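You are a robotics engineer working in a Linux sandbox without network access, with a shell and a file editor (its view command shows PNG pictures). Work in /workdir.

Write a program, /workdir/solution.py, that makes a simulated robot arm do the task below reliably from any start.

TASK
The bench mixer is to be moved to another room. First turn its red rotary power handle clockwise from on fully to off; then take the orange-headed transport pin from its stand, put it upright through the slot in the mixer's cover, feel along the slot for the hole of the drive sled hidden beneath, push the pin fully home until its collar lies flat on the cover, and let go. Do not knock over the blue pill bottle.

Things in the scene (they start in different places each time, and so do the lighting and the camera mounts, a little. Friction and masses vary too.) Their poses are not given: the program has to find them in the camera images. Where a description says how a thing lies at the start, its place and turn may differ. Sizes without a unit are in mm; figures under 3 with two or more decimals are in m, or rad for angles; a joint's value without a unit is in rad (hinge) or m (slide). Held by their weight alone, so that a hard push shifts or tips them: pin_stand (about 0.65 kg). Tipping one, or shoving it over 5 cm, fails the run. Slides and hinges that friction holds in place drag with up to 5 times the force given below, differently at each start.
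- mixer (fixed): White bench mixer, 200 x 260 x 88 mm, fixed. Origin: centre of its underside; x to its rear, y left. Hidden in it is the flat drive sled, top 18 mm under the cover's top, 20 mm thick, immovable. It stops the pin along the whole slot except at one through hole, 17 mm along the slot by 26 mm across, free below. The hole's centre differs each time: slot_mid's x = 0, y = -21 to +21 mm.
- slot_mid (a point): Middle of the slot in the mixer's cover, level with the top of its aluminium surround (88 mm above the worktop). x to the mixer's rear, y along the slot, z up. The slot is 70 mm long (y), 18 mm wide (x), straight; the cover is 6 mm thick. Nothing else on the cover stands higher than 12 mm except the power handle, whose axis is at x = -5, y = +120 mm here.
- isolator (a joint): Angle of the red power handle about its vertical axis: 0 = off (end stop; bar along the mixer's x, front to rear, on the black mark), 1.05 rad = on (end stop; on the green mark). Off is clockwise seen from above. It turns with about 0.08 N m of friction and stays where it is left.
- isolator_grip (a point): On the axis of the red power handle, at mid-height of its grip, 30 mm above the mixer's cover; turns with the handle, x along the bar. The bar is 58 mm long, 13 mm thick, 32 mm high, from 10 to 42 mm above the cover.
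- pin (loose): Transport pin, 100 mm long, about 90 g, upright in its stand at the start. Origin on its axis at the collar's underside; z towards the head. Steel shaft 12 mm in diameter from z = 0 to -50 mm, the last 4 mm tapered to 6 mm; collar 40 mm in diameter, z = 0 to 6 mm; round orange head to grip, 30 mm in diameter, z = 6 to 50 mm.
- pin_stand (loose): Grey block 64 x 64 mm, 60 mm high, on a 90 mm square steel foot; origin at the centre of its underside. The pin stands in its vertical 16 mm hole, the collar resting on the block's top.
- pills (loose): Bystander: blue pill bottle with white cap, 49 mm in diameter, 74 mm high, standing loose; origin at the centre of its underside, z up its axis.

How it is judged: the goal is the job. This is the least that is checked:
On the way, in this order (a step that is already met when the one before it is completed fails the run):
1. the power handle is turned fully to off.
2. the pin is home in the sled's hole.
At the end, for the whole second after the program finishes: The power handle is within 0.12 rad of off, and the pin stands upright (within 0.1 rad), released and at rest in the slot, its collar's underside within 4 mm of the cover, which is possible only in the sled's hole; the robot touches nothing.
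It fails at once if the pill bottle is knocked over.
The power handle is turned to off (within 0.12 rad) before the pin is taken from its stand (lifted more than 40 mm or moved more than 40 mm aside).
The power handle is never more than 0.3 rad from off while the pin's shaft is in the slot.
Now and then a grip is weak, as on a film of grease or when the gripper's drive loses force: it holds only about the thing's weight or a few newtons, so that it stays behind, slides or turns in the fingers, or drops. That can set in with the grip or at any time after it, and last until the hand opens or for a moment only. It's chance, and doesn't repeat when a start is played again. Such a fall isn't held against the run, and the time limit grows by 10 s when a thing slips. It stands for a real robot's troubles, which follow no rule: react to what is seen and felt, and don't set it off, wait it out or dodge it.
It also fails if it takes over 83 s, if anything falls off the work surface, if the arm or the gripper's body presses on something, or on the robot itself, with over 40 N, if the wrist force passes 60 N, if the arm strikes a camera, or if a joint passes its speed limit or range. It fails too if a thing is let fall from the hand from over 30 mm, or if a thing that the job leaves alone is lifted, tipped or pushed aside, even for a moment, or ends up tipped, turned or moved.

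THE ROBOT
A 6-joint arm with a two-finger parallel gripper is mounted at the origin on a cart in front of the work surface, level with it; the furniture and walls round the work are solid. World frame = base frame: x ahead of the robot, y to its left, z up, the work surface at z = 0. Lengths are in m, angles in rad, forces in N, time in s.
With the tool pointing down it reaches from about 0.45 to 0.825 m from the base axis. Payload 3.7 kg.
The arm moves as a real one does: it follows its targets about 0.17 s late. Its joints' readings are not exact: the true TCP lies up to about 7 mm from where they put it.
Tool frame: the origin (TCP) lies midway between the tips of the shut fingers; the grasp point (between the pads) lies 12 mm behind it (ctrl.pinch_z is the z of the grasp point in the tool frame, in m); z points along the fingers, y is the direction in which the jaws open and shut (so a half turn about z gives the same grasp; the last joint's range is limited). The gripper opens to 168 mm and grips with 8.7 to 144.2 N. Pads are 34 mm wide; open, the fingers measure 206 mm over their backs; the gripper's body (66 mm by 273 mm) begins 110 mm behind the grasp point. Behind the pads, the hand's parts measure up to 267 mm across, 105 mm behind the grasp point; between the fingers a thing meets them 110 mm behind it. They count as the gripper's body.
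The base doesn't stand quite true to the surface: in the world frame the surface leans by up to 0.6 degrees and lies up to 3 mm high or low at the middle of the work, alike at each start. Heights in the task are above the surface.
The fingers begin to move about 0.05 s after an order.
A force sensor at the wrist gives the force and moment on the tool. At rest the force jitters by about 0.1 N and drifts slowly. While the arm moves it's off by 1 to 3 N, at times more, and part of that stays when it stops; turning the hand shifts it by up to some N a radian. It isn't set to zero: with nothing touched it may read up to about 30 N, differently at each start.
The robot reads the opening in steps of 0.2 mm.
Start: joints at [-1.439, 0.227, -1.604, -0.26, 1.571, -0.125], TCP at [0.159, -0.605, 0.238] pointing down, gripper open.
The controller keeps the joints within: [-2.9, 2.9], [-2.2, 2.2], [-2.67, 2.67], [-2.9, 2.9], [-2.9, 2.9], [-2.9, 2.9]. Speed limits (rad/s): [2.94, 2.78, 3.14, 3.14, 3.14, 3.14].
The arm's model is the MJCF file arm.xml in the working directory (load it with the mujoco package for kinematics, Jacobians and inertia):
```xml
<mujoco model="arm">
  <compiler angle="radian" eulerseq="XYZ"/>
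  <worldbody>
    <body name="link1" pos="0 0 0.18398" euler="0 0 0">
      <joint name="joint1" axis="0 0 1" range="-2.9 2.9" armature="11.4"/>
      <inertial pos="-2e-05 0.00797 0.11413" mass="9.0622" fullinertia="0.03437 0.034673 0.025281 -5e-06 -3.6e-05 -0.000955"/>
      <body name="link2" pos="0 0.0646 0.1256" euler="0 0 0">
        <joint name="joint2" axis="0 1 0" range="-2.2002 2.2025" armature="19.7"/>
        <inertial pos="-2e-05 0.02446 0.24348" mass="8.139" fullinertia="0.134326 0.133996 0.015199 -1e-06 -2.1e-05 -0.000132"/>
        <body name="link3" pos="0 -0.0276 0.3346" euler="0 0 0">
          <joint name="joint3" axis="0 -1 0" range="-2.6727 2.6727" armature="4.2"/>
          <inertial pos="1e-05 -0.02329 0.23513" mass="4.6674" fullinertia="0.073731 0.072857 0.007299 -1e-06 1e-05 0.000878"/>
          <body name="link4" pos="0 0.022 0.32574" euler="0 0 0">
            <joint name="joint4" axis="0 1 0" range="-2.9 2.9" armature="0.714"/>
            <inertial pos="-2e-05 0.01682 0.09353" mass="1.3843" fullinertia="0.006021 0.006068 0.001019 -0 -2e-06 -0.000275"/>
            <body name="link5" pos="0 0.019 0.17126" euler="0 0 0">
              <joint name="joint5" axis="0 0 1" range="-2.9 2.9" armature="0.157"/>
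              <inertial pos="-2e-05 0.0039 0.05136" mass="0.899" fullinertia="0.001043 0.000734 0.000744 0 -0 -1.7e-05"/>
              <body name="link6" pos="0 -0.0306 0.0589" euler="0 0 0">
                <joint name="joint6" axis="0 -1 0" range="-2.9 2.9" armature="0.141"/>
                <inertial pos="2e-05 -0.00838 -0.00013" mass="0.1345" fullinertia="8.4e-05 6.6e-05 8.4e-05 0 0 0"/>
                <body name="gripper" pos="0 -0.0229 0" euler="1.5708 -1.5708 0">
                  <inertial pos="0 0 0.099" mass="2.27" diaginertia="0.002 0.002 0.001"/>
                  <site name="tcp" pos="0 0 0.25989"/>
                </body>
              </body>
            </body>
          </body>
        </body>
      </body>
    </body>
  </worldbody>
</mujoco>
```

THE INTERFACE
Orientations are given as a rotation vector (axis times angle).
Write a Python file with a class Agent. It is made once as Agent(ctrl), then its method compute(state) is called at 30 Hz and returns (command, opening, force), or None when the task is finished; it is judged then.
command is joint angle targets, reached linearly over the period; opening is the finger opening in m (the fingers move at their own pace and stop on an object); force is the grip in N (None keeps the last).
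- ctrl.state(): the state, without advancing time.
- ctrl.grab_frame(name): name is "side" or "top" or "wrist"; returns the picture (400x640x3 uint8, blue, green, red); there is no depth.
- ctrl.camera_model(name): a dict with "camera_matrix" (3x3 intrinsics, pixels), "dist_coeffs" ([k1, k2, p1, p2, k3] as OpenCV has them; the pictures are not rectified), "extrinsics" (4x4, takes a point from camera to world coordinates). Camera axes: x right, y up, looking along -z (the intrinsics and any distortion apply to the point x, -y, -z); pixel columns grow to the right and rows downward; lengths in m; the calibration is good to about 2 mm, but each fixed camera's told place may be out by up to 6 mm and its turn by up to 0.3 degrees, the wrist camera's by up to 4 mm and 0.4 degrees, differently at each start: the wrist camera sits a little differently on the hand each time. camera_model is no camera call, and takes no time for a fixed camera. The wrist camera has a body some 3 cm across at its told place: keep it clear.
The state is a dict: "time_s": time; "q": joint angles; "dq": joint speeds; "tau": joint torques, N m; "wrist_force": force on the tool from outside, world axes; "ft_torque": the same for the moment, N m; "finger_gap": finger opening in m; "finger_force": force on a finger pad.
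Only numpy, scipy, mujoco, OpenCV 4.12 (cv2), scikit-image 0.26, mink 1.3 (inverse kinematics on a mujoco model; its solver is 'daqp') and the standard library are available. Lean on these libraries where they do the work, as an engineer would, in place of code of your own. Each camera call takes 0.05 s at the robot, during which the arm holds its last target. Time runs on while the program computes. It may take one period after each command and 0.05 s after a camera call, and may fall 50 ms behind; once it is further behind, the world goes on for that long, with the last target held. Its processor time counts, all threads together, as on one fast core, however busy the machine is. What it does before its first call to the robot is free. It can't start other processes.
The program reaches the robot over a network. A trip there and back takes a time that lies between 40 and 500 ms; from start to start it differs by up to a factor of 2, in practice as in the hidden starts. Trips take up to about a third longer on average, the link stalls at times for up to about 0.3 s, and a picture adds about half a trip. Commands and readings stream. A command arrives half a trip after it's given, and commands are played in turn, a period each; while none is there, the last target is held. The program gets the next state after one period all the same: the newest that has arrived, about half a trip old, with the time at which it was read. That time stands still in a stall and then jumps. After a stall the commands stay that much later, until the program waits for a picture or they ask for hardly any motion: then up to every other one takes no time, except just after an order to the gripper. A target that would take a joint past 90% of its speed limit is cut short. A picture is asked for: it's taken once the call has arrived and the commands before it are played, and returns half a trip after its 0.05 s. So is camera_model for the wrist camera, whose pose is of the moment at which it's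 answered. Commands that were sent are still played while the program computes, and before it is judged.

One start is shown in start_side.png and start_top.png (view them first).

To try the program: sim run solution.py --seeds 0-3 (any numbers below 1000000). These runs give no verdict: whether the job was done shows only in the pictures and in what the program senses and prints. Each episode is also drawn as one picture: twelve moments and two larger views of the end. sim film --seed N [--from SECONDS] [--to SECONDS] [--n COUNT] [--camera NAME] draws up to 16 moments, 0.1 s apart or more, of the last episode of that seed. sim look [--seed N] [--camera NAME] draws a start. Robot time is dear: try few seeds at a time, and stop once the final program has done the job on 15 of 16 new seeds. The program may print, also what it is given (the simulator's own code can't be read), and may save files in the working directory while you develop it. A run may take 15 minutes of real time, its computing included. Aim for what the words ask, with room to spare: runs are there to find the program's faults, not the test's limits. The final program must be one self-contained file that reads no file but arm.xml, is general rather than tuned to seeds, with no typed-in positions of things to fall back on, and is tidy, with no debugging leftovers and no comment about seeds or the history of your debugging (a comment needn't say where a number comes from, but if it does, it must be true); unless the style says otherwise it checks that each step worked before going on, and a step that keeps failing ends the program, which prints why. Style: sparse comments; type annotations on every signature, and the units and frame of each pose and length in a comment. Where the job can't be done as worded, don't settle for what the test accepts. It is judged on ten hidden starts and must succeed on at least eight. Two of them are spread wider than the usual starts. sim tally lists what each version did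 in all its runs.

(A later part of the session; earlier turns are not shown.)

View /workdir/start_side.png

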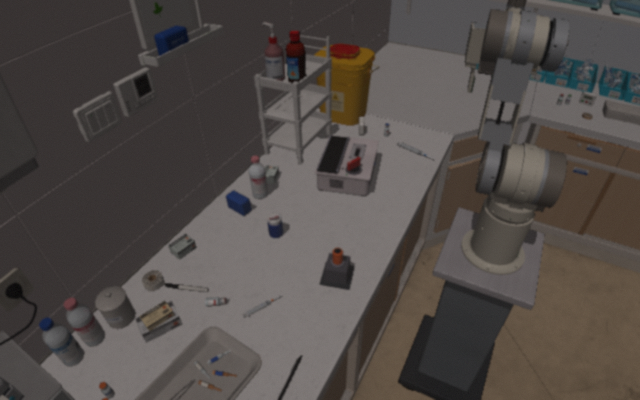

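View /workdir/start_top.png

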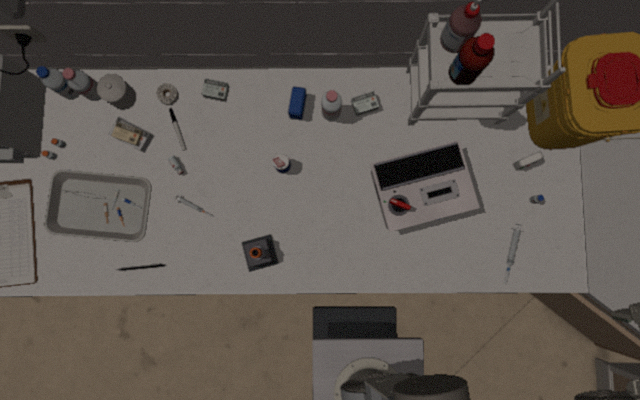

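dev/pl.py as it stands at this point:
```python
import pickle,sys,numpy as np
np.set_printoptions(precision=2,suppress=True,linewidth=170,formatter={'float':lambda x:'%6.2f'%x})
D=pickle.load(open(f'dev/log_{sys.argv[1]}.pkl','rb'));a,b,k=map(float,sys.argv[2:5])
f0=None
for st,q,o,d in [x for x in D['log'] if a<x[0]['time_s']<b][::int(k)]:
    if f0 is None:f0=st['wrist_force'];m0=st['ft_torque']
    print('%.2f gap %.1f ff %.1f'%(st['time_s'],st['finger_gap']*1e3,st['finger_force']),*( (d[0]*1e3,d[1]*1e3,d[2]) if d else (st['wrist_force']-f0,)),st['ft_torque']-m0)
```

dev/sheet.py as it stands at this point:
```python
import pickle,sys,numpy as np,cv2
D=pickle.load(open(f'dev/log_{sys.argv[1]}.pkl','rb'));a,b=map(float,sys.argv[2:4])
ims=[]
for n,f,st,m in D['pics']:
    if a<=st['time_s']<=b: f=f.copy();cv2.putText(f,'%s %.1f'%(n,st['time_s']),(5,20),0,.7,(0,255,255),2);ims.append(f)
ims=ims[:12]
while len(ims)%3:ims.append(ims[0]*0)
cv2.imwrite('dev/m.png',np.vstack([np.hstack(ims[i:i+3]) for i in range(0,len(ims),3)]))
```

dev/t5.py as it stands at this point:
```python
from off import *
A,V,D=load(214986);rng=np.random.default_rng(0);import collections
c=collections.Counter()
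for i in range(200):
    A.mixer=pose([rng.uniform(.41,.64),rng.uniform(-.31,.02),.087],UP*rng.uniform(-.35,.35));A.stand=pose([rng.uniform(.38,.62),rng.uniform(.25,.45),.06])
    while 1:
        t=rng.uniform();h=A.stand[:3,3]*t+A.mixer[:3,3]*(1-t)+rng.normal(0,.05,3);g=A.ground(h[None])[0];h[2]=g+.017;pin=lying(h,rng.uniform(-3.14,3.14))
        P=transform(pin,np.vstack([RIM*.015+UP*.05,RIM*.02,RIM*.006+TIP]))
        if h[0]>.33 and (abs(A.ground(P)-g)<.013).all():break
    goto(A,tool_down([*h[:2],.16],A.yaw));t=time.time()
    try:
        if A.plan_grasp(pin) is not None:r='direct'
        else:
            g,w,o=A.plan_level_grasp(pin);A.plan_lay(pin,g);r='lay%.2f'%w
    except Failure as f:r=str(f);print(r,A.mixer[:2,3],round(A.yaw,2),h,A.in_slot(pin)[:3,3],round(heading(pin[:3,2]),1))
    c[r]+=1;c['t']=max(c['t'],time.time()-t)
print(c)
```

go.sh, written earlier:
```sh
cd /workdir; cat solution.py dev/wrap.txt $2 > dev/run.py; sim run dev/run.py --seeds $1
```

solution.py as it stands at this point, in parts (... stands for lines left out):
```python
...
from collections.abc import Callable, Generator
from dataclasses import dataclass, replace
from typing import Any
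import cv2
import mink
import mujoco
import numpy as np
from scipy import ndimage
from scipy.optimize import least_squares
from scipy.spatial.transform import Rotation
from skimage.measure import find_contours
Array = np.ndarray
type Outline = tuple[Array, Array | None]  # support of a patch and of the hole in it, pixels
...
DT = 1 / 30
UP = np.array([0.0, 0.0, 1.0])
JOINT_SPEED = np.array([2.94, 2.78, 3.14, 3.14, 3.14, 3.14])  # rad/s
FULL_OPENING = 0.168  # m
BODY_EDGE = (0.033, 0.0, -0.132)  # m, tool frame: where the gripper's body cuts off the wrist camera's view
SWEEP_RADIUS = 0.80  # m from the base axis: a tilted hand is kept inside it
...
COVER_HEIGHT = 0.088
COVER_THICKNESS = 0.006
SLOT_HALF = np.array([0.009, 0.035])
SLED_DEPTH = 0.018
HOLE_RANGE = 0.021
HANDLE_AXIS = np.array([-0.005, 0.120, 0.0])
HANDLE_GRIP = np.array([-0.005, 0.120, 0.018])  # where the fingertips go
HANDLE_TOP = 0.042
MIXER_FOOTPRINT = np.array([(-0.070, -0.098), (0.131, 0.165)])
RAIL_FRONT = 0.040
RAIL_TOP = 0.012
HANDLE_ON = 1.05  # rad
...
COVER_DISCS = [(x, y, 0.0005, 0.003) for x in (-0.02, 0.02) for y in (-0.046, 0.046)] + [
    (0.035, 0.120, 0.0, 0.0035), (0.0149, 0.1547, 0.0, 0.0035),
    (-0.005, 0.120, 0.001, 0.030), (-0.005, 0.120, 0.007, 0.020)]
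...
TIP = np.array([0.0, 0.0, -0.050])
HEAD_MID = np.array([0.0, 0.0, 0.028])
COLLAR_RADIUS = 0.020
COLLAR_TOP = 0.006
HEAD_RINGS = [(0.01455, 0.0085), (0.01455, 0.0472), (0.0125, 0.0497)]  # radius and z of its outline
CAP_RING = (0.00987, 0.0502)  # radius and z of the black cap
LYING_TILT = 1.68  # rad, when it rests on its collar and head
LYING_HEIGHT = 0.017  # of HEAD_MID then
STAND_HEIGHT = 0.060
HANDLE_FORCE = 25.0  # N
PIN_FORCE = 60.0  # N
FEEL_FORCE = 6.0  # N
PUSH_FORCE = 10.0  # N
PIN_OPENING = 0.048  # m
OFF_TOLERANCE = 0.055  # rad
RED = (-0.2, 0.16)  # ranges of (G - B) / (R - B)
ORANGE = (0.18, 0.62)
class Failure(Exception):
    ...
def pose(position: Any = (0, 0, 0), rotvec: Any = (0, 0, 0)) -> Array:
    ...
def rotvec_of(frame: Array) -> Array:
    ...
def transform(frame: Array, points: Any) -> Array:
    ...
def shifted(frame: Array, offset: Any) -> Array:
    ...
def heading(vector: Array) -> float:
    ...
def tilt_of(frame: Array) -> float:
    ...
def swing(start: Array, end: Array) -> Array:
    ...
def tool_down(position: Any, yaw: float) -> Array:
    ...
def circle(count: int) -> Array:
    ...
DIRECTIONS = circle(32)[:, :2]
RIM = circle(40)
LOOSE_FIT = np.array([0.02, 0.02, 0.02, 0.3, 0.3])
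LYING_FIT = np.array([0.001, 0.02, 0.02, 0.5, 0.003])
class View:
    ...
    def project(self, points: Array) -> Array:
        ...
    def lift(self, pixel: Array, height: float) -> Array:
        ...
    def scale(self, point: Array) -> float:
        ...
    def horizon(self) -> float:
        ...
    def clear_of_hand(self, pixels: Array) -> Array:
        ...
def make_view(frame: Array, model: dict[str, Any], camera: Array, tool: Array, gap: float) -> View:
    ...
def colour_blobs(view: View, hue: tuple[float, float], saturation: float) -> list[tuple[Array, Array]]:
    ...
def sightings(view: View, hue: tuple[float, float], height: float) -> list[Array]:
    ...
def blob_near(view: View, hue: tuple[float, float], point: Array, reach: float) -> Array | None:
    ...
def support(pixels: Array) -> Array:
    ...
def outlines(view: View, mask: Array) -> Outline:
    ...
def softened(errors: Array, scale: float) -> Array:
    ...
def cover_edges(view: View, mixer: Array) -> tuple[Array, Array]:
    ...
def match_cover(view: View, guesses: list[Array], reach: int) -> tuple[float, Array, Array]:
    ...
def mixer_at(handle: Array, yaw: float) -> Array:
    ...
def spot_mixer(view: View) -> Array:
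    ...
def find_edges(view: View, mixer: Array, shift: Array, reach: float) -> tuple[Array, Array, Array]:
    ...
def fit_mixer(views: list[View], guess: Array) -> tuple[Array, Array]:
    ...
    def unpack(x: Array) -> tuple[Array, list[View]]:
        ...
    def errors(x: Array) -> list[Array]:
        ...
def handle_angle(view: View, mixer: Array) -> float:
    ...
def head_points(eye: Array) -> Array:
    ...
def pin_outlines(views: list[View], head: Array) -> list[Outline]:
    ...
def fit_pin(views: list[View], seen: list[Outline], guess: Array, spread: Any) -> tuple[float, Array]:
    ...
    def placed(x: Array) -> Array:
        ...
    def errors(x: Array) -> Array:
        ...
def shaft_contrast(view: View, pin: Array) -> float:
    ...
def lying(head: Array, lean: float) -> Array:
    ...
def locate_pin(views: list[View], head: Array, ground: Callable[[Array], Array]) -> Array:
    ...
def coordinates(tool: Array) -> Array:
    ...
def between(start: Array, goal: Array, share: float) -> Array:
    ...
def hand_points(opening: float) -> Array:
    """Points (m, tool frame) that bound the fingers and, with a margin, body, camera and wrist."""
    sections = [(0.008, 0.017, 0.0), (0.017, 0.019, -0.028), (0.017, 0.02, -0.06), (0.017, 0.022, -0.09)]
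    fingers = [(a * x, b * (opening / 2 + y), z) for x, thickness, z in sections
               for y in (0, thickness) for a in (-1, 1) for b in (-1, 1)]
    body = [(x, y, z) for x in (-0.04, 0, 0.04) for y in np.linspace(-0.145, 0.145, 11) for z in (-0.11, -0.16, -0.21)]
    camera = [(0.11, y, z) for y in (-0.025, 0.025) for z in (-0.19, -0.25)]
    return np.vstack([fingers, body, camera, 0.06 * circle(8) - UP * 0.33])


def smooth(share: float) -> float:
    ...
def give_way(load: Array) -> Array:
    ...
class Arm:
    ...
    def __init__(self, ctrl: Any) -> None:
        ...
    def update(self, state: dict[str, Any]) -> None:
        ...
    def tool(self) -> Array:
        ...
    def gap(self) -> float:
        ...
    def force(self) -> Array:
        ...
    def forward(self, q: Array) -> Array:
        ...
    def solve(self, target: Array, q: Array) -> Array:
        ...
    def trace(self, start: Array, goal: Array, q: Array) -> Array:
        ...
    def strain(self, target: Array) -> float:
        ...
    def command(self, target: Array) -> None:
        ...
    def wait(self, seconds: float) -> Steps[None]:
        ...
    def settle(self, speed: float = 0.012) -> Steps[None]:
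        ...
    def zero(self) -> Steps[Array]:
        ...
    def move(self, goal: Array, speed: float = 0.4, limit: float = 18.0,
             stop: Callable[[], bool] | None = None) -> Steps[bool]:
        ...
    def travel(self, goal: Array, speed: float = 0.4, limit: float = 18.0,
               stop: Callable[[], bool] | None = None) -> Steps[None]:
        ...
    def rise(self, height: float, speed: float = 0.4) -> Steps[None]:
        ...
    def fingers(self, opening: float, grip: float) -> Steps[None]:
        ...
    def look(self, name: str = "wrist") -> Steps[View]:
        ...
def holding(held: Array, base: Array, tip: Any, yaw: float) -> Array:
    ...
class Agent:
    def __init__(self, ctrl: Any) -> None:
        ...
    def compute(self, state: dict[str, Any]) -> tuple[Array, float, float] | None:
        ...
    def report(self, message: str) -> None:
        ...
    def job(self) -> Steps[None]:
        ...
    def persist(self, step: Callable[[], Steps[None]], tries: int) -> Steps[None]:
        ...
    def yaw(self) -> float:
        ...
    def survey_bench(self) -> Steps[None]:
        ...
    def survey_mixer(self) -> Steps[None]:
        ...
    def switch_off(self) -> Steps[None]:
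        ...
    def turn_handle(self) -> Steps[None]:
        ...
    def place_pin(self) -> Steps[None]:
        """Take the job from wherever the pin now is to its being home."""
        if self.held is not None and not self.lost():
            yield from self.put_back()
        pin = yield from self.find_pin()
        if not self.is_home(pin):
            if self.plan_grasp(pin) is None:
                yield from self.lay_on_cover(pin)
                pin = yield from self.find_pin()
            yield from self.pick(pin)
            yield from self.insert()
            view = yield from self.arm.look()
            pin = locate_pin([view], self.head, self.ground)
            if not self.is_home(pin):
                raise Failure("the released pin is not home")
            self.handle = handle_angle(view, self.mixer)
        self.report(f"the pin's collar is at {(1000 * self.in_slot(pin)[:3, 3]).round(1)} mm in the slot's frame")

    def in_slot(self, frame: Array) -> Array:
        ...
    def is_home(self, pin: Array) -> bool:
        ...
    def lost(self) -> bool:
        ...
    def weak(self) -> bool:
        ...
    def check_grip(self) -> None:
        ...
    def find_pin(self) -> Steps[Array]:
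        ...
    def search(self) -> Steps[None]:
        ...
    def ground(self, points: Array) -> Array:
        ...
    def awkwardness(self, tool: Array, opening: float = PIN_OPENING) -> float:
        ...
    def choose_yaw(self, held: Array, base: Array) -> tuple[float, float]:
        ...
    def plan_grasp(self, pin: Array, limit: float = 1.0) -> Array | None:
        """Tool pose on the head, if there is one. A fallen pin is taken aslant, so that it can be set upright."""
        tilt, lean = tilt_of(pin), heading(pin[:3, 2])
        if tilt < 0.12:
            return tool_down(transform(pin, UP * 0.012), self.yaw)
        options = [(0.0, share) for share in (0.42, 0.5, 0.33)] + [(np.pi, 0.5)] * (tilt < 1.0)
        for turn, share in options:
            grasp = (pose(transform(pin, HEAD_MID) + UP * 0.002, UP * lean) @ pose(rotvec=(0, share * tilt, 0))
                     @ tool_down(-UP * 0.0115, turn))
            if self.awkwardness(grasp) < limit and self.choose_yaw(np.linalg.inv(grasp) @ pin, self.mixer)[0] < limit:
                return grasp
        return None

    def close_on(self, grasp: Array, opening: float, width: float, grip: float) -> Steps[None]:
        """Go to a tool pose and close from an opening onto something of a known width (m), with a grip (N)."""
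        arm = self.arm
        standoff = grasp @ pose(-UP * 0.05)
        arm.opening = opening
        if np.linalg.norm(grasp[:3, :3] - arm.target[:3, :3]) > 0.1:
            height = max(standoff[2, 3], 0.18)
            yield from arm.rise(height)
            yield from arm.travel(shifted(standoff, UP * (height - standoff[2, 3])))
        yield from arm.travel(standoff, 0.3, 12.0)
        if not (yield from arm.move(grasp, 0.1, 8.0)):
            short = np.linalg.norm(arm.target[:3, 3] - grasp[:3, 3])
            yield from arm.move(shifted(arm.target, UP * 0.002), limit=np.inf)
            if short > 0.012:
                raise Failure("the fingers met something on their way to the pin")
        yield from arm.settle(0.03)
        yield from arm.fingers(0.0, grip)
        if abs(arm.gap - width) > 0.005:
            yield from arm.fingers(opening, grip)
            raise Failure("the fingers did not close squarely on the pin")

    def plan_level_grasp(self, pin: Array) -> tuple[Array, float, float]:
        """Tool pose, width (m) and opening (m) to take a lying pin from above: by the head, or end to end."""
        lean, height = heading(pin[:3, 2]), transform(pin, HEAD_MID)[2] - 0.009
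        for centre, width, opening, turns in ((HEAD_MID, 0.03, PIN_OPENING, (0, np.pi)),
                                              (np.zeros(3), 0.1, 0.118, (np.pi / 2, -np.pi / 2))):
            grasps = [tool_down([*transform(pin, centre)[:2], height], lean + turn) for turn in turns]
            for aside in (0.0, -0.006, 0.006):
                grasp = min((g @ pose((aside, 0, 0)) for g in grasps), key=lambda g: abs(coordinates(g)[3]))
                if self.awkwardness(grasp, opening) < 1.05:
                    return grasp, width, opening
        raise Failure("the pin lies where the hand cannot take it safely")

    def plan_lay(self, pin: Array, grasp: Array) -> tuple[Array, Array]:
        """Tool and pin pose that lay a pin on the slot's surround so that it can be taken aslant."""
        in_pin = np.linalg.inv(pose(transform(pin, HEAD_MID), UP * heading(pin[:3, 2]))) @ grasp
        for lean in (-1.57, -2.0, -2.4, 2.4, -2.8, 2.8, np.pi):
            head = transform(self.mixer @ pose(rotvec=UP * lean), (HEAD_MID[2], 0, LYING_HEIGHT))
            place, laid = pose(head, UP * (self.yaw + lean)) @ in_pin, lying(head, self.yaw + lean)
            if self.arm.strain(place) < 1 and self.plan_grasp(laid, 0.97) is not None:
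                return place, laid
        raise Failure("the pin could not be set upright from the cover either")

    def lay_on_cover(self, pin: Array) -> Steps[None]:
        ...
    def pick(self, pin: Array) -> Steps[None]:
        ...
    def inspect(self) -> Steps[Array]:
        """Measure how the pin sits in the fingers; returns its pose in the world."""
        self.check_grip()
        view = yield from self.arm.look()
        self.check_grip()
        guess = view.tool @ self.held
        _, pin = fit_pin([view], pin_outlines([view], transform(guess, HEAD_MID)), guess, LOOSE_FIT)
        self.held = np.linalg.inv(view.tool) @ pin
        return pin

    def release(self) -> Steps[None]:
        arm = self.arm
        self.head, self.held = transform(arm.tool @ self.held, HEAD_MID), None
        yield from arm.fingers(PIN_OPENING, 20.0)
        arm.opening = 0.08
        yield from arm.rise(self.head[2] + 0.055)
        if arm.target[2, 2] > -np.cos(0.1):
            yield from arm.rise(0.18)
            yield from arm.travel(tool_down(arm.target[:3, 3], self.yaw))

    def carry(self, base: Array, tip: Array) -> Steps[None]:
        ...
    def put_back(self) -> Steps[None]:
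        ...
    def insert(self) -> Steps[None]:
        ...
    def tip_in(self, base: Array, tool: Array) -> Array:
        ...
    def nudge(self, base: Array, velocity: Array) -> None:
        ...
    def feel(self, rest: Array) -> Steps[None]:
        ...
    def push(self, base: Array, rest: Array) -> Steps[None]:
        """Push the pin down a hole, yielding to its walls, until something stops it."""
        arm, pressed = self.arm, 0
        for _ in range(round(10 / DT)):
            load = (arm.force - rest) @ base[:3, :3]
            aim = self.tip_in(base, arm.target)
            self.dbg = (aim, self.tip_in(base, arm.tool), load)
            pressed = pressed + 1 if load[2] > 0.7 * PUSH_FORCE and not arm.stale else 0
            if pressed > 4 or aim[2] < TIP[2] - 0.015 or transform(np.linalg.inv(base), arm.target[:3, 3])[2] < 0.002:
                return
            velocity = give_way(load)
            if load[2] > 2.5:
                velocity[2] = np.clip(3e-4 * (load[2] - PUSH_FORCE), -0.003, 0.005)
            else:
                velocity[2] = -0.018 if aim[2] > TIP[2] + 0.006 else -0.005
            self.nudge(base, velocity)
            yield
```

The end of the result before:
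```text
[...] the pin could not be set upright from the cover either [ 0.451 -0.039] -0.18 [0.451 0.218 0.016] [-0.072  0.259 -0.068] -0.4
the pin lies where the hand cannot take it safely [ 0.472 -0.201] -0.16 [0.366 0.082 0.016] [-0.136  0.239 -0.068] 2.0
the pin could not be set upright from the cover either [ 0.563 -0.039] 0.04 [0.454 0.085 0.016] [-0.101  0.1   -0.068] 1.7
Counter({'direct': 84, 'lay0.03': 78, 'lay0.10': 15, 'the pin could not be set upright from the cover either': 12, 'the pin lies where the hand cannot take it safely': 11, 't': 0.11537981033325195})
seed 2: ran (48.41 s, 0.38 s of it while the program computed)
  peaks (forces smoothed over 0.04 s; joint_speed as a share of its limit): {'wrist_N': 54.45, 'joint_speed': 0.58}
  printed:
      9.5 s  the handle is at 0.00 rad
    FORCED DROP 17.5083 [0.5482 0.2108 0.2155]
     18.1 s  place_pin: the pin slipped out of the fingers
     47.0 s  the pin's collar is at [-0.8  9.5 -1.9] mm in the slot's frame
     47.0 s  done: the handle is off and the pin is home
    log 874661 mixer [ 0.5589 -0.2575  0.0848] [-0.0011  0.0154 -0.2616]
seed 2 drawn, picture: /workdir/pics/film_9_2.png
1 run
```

```bash
cd /workdir; cat > dev/pk.py <<'E'
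import pickle,sys,numpy as np
D=pickle.load(open(f'dev/log_{sys.argv[1]}.pkl','rb'));F=np.array([x[0]['wrist_force'] for x in D['log']]);t=np.array([x[0]['time_s'] for x in D['log']])
n=np.linalg.norm(F-F[0],axis=1);print([(round(a,2),int(b)) for a,b in zip(t,n) if b>15])
E
python dev/pk.py 874661;python dev/pl.py 874661 25 27.5 2; python dev/pl.py 874661 33 46 9; python dev/sheet.py 874661 20 48
```

View /workdir/dev/m.png

```text
[(np.float64(25.94), 54), (np.float64(25.98), 47), (np.float64(26.01), 53), (np.float64(26.04), 58), (np.float64(26.08), 54), (np.float64(26.12), 51), (np.float64(26.15), 48), (np.float64(26.18), 44), (np.float64(26.21), 42), (np.float64(26.24), 41), (np.float64(26.28), 42), (np.float64(26.32), 42), (np.float64(26.34), 42), (np.float64(26.38), 43), (np.float64(26.42), 22), (np.float64(26.44), 17), (np.float64(26.48), 17), (np.float64(26.52), 17), (np.float64(26.55), 18), (np.float64(26.58), 20), (np.float64(26.61), 21), (np.float64(26.64), 21), (np.float64(26.68), 21), (np.float64(26.71), 20)]
25.01 gap 48.1 ff 0.0 [  0.00   0.00   0.00] [  0.00   0.00   0.00]
25.08 gap 48.1 ff 0.0 [ -0.26  -2.63  -1.00] [  0.03   0.02   0.02]
25.14 gap 48.1 ff 0.0 [  0.88  -0.74  -1.47] [  0.05   0.03   0.01]
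25.21 gap 48.1 ff 0.0 [  0.24  -1.80  -1.45] [  0.09   0.07  -0.01]
25.27 gap 48.1 ff 0.0 [ -0.38  -2.44  -1.22] [  0.05   0.08  -0.04]
25.34 gap 48.1 ff 0.0 [ -0.58  -2.52   0.18] [ -0.01   0.02   0.01]
25.42 gap 48.1 ff 0.0 [  0.14  -1.04   2.60] [ -0.11  -0.08   0.06]
25.48 gap 48.1 ff 0.0 [ -0.77  -1.59   3.39] [ -0.14  -0.10   0.05]
25.55 gap 48.1 ff 0.0 [  0.14  -1.75   2.43] [ -0.11  -0.06   0.03]
25.61 gap 48.1 ff 0.0 [  0.06  -1.56   1.86] [ -0.09  -0.03   0.03]
25.68 gap 48.1 ff 0.0 [  0.41  -2.09   1.54] [ -0.07  -0.01  -0.00]
25.74 gap 48.1 ff 0.0 [  0.59  -2.18   2.17] [ -0.07  -0.01   0.00]
25.81 gap 48.1 ff 0.0 [  0.24  -2.00   1.01] [ -0.06  -0.03   0.01]
25.88 gap 48.1 ff 0.0 [  1.10  -2.55   0.60] [ -0.07  -0.04   0.01]
25.94 gap 48.1 ff 19.5 [-32.12  19.47  39.87] [ -1.09   4.64  -3.55]
26.01 gap 48.1 ff 18.4 [-33.00  16.80  38.21] [ -1.74   5.11  -4.14]
26.07 gap 48.1 ff 18.6 [-35.80  15.66  38.26] [ -2.04   5.61  -4.58]
26.15 gap 48.1 ff 16.3 [-32.19  13.61  33.96] [ -1.84   5.20  -4.27]
26.21 gap 48.1 ff 14.2 [-27.01  12.46  29.95] [ -1.40   4.35  -3.52]
26.27 gap 48.1 ff 14.2 [-27.53  12.72  29.89] [ -1.37   4.44  -3.56]
26.34 gap 48.1 ff 14.4 [-28.02  12.78  29.91] [ -1.36   4.56  -3.64]
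26.42 gap 45.7 ff 8.4 [-15.16  -1.05  18.47] [ -2.74   2.46  -2.52]
26.48 gap 38.6 ff 7.0 [-10.92  -4.84  15.16] [ -2.91   1.68  -2.04]
26.55 gap 29.3 ff 60.4 [-11.18  -2.85  15.68] [ -2.42   1.47  -1.78]
26.61 gap 29.3 ff 60.9 [-13.46  -0.59  17.95] [ -2.32   1.86  -1.98]
26.68 gap 29.3 ff 60.9 [-13.63  -0.78  17.93] [ -2.34   1.86  -1.99]
26.74 gap 29.3 ff 49.1 [  1.85  -3.37  10.37] [ -1.53  -0.75   0.10]
26.81 gap 29.9 ff 6.3 [ -0.02  -2.68   1.86] [ -0.17  -0.09   0.05]
26.88 gap 29.9 ff 4.9 [  0.00  -2.14  -1.59] [  0.12   0.09   0.01]
26.94 gap 29.3 ff 60.0 [ -0.85  -2.07  -1.66] [  0.14   0.15  -0.03]
27.02 gap 29.3 ff 60.0 [ -0.24  -1.62  -0.07] [  0.02   0.05   0.01]
27.07 gap 29.3 ff 60.0 [  0.32  -1.23   1.83] [ -0.06  -0.03   0.03]
27.14 gap 29.3 ff 60.0 [  0.53  -1.82   1.67] [ -0.06  -0.04   0.05]
27.22 gap 29.3 ff 60.0 [  0.61  -1.86  -0.43] [  0.06   0.08   0.00]
27.27 gap 29.3 ff 60.0 [  0.09  -2.03  -0.01] [  0.09   0.07   0.00]
27.35 gap 29.3 ff 60.0 [ -0.09  -1.88  -0.22] [  0.08   0.09   0.00]
33.02 gap 29.3 ff 60.0 [ -0.00 -21.00   1.00] [  0.54 -21.29   5.35] [ -0.06   0.19   0.64] [  0.00   0.00   0.00]
33.32 gap 29.3 ff 60.0 [ -0.00 -21.00  -3.50] [  0.00 -20.98  -0.03] [ -0.10   0.61  -0.44] [ -0.04   0.06   0.01]
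33.62 gap 29.3 ff 60.0 [ -0.00 -21.00  -8.00] [  0.03 -21.00  -4.48] [ -0.10   0.18   0.28] [ -0.03   0.05   0.01]
33.92 gap 29.3 ff 60.0 [ -0.00 -21.00 -12.50] [ -0.01 -21.00  -9.15] [ -0.12  -0.01  -0.51] [ -0.03   0.05   0.00]
34.23 gap 29.3 ff 60.0 [ -0.00 -21.00 -14.00] [ -0.13 -20.91 -13.01] [  0.17   0.32  -0.30] [ -0.03   0.07  -0.00]
34.47 gap 29.3 ff 60.0 [ -0.00 -21.00 -15.50] [  0.03 -21.05 -13.95] [  0.45   0.33  -0.18] [ -0.02   0.04   0.00]
34.82 gap 29.3 ff 60.0 [ -0.00 -21.00 -16.67] [  0.00 -21.02 -15.38] [  0.09   0.11  -0.21] [ -0.03   0.05   0.01]
35.12 gap 29.3 ff 60.0 [ -0.00 -20.70 -18.02] [  0.25 -21.06 -16.43] [ -1.36   0.32   4.21] [  0.67  -0.49   0.23]
35.42 gap 29.3 ff 60.0 [ -0.00 -18.00 -17.95] [  1.03 -20.97 -16.52] [ -2.55   0.04   9.31] [  1.29  -1.06   0.41]
35.72 gap 29.3 ff 60.0 [ -0.00 -15.30 -17.85] [  0.99 -19.27 -16.47] [  0.51  -1.72   6.35] [  0.39  -1.05  -0.25]
36.02 gap 29.3 ff 60.0 [ -0.00 -12.60 -17.82] [  0.93 -16.49 -16.46] [  0.20  -1.13   6.77] [  0.36  -1.01  -0.24]
36.32 gap 29.3 ff 60.0 [ -0.00  -9.90 -17.81] [  0.90 -13.88 -16.45] [ -0.21  -1.23   6.55] [  0.37  -1.00  -0.24]
36.62 gap 29.3 ff 60.0 [ -0.00  -7.20 -17.78] [  0.90 -11.24 -16.46] [ -0.19  -1.95   6.48] [  0.39  -1.04  -0.25]
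36.92 gap 29.3 ff 60.0 [ -0.00  -4.50 -17.75] [  0.88  -8.57 -16.45] [  0.19  -1.81   6.68] [  0.38  -1.05  -0.25]
37.22 gap 29.3 ff 60.0 [ -0.00  -1.80 -17.71] [  0.86  -5.90 -16.45] [  0.12  -1.41   6.30] [  0.38  -1.05  -0.26]
37.52 gap 29.3 ff 60.0 [ -0.00   0.90 -17.67] [  0.84  -3.22 -16.44] [  0.07  -1.41   6.87] [  0.38  -1.05  -0.25]
37.82 gap 29.3 ff 60.0 [ -0.00   3.60 -17.62] [  0.82  -0.52 -16.44] [  0.41  -1.62   6.77] [  0.38  -1.03  -0.24]
38.12 gap 29.3 ff 60.0 [ -0.00   6.30 -17.57] [  0.79   2.20 -16.44] [  0.36  -1.39   5.63] [  0.40  -1.01  -0.22]
38.42 gap 29.3 ff 60.0 [ -0.00   9.00 -17.57] [  0.63   5.15 -16.60] [  0.29  -1.65   5.81] [  0.37  -0.97  -0.23]
38.72 gap 29.3 ff 60.0 [ -0.00  10.50 -18.28] [ -0.60   9.15 -18.40] [ -0.19   0.11  -0.28] [ -0.04   0.07   0.02]
39.02 gap 29.3 ff 60.0 [ -0.00  10.50 -19.78] [ -0.21  10.32 -18.69] [  0.13   0.34   0.03] [ -0.03   0.06   0.01]
39.32 gap 29.3 ff 60.0 [ -0.00  10.50 -21.28] [ -0.08  10.44 -20.01] [ -0.10   0.09  -0.18] [ -0.02   0.04   0.00]
39.62 gap 29.3 ff 60.0 [ -0.00  10.50 -22.78] [ -0.02  10.52 -21.40] [  0.22  -0.17  -0.19] [ -0.02   0.05  -0.00]
39.92 gap 29.3 ff 60.0 [ -0.00  10.50 -24.28] [ -0.00  10.55 -22.88] [ -0.08   0.21  -0.52] [ -0.02   0.06   0.00]
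40.22 gap 29.3 ff 60.0 [ -0.00  10.50 -26.65] [  0.00  10.58 -24.37] [  0.17  -0.07  -0.02] [ -0.03   0.05   0.00]
40.52 gap 29.3 ff 60.0 [ -0.00  10.50 -31.45] [  0.14  10.50 -26.80] [  0.05   0.20   0.05] [ -0.02   0.03   0.00]
40.83 gap 29.3 ff 60.0 [ -0.00  10.50 -36.85] [ -0.05  10.76 -32.68] [  0.27   0.46   0.06] [ -0.04   0.05   0.01]
41.12 gap 29.3 ff 60.0 [ -0.00  10.50 -42.25] [  0.03  10.75 -37.79] [  0.22   0.03  -0.16] [ -0.03   0.05  -0.01]
41.42 gap 29.3 ff 60.0 [ -0.00  10.50 -45.05] [ -0.05  10.57 -43.31] [  0.27  -0.16  -0.72] [ -0.03   0.08   0.00]
41.72 gap 29.3 ff 60.0 [ -0.00  10.50 -46.55] [  0.05  10.46 -45.13] [ -0.07   0.22  -0.06] [ -0.02   0.05   0.01]
42.02 gap 29.3 ff 60.0 [ -0.00  10.50 -48.05] [ -0.03  10.52 -46.80] [ -0.30   0.39   0.01] [ -0.03   0.06   0.01]
42.32 gap 29.3 ff 60.0 [ -0.00  10.50 -49.55] [  0.16  10.68 -48.01] [ -0.66  -0.29   2.78] [  0.29  -0.34   0.06]
42.62 gap 29.3 ff 60.0 [ -1.71  -0.79   9.36] [  1.20  -1.38   0.14]
42.92 gap 29.3 ff 60.0 [ -1.76  -0.41   9.73] [  1.32  -1.40   0.22]
43.22 gap 29.3 ff 60.0 [ -1.54  -0.19   9.84] [  1.35  -1.40   0.25]
43.52 gap 29.3 ff 60.0 [ -2.11  -0.21   9.87] [  1.35  -1.39   0.25]
43.82 gap 29.3 ff 60.0 [ -2.09  -0.10  10.13] [  1.35  -1.40   0.25]
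44.24 gap 29.3 ff 60.0 [ -1.73  -0.13   9.90] [  1.36  -1.40   0.25]
44.54 gap 47.5 ff 0.0 [ -0.02  -0.25   0.18] [  0.09  -0.11   0.01]
44.84 gap 76.2 ff 0.0 [  0.06  -0.21  -2.32] [ -0.02   0.04   0.01]
45.14 gap 79.9 ff 0.0 [ -0.07  -0.01   2.17] [  0.20  -0.26   0.00]
45.44 gap 80.1 ff 0.0 [ -0.05   0.35  -0.17] [  0.10  -0.08   0.03]
45.74 gap 80.1 ff 0.0 [ -0.62  -1.04  -1.72] [  0.11  -0.16   0.03]
```

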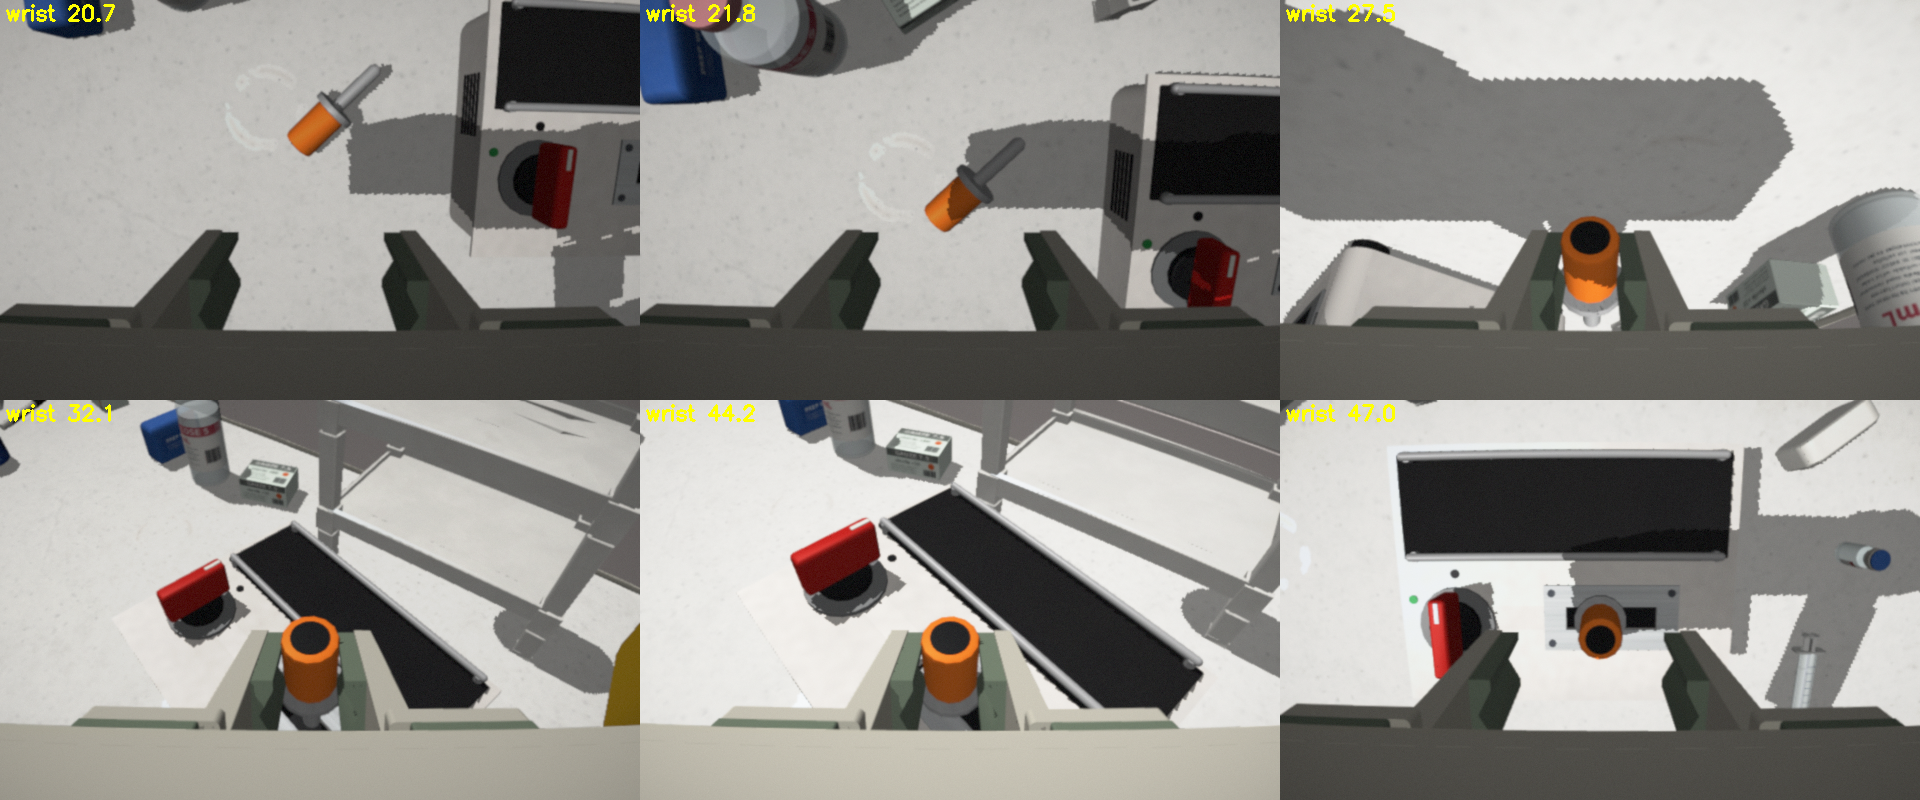

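```bash
cd /workdir; python - <<'E'
s=open('solution.py').read()
def rep(a,b):
    global s
    assert a in s,a
    s=s.replace(a,b)
rep("[(0.008, 0.017, 0.0), (0.017","[(0.017, 0.017, 0.0), (0.017")
rep("transform(pin, HEAD_MID) + UP * 0.002, UP * lean)","transform(pin, UP * 0.031) + UP * 0.0075 * np.sin(tilt), UP * lean)")
rep("(0.42, 0.5, 0.33)","(0.4, 0.48, 0.32)")
rep("transform(pin, HEAD_MID)[2] - 0.009","transform(pin, HEAD_MID)[2] - 0.008")
rep("(-1.57, -2.0, -2.4, 2.4, -2.8, 2.8, np.pi)","(-1.57, -2.0, -1.15, 1.57, 2.0, 1.15, -2.4, 2.4, -0.7, 0.7, -2.8, 2.8)")
rep("""        if not (yield from arm.move(grasp, 0.1, 8.0)):
            short = np.linalg.norm(arm.target[:3, 3] - grasp[:3, 3])
            yield from arm.move(shifted(arm.target, UP * 0.002), limit=np.inf)
            if short > 0.012:
                raise Failure("the fingers met something on their way to the pin")
""","""        points = transform(grasp, hand_points(opening))
        if (points[:, 2] - self.ground(points)).min() > 0.0105:
            yield from arm.travel(grasp, 0.08, 8.0)
        else:
            yield from arm.travel(grasp @ pose(-UP * 0.011), 0.06, 8.0)
            if not (yield from arm.move(grasp, 0.014, 5.0)):
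                yield from arm.move(shifted(arm.target, UP * 0.002), limit=np.inf)
""")
rep("""        if arm.target[2, 2] > -np.cos(0.1):
            yield from arm.rise(0.18)
            yield from arm.travel(tool_down(arm.target[:3, 3], self.yaw))
""","")
rep("            view = yield from self.arm.look()\n            pin = locate_pin([view]","            yield from self.arm.travel(self.mixer @ tool_down((-0.035, 0.03, 0.09), 0.0))\n            view = yield from self.arm.look()\n            pin = locate_pin([view]")
rep("pressed = pressed + 1 if load[2] > 0.7 * PUSH_FORCE and not arm.stale else 0","pressed = pressed + (not arm.stale) if load[2] > 0.7 * PUSH_FORCE else 0")
open('solution.py','w').write(s)
E
python dev/t5.py | tail -1; cat >> dev/wrap.txt <<'E'
def _weak(s,st):
    w=s.arm.opening==0 and st['finger_gap']>.01 and st['finger_gap']<.032 and 0<st['finger_force']<.5*s.arm.grip and len(s._log)>3 and abs(s._log[-3][0]['finger_gap']-st['finger_gap'])<.002
    if w!=getattr(s,'_w',False): print('   [%.2f weak=%s ff %.1f gap %.4f]'%(st['time_s'],w,st['finger_force'],st['finger_gap']))
    s._w=w
_c=Agent.compute
Agent.compute=lambda s,st:(_weak(s,st),_c(s,st))[1]
E
bash dev/go.sh 4-9
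```

```text
Counter({'direct': 86, 'lay0.03': 79, 'lay0.10': 18, 'the pin could not be set upright from the cover either': 9, 'the pin lies where the hand cannot take it safely': 8, 't': 0.09627819061279297})
seed 4: ran (31.81 s, 0.21 s of it while the program computed)
  peaks (forces smoothed over 0.04 s; joint_speed as a share of its limit): {'wrist_N': 14.19, 'joint_speed': 0.57}
  printed:
     10.4 s  the handle is at 0.01 rad
     30.4 s  the pin's collar is at [ 0.4 -6.7  0.1] mm in the slot's frame
     30.4 s  done: the handle is off and the pin is home
    log 253828 mixer [ 0.5885 -0.0272  0.0824] [-0.0096  0.0149 -0.2608]
seed 5: ran (30.15 s, 0.19 s of it while the program computed)
  peaks (forces smoothed over 0.04 s; joint_speed as a share of its limit): {'wrist_N': 18.38, 'joint_speed': 0.57}
  printed:
      9.7 s  the handle is at 0.00 rad
     28.8 s  the pin's collar is at [ 0.2 -7.1 -0.7] mm in the slot's frame
     28.8 s  done: the handle is off and the pin is home
    log 966744 mixer [ 0.537  -0.0207  0.084 ] [-0.0021  0.0183 -0.1454]
seed 6: ran (32.71 s, 0.13 s of it while the program computed)
  peaks (forces smoothed over 0.04 s; joint_speed as a share of its limit): {'wrist_N': 14.22, 'joint_speed': 0.57}
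  printed:
      9.6 s  the handle is at 0.01 rad
     31.4 s  the pin's collar is at [ 0.3  4.5 -1.7] mm in the slot's frame
     31.4 s  done: the handle is off and the pin is home
    log 31324 mixer [ 0.6007 -0.1783  0.088 ] [ 0.0017  0.0146 -0.0875]
seed 7: ran (33.83 s, 0.19 s of it while the program computed)
  peaks (forces smoothed over 0.04 s; joint_speed as a share of its limit): {'wrist_N': 13.66, 'joint_speed': 0.57}
  printed:
      9.7 s  the handle is at 0.00 rad
     32.5 s  the pin's collar is at [ 0.4 13.9  0.1] mm in the slot's frame
     32.5 s  done: the handle is off and the pin is home
    log 266590 mixer [ 0.4203 -0.1498  0.0873] [-0.005   0.0186 -0.1746]
seed 8: ran (33.01 s, 0.12 s of it while the program computed)
  peaks (forces smoothed over 0.04 s; joint_speed as a share of its limit): {'wrist_N': 17.93, 'joint_speed': 0.57}
  printed:
     10.3 s  the handle is at 0.00 rad
     31.7 s  the pin's collar is at [-0.2 -6.6 -0.5] mm in the slot's frame
     31.7 s  done: the handle is off and the pin is home
    log 222207 mixer [ 0.5569 -0.1403  0.0865] [-0.0034  0.0122  0.1563]
seed 9: ran (34.82 s, 0.13 s of it while the program computed)
  peaks (forces smoothed over 0.04 s; joint_speed as a share of its limit): {'wrist_N': 20.2, 'joint_speed': 0.57}
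  printed:
     10.0 s  the handle is at 0.01 rad
     33.5 s  the pin's collar is at [ 0.2 14.9  0. ] mm in the slot's frame
     33.5 s  done: the handle is off and the pin is home
    log 762053 mixer [ 0.5322 -0.153   0.0867] [-0.0014  0.016   0.153 ]
seed 4 drawn, picture: /workdir/pics/film_15_4.png
seed 5 drawn, picture: /workdir/pics/film_15_5.png
seed 6 drawn, picture: /workdir/pics/film_15_6.png
seed 7 drawn, picture: /workdir/pics/film_15_7.png
seed 8 drawn, picture: /workdir/pics/film_15_8.png
seed 9 drawn, picture: /workdir/pics/film_15_9.png
6 run
```

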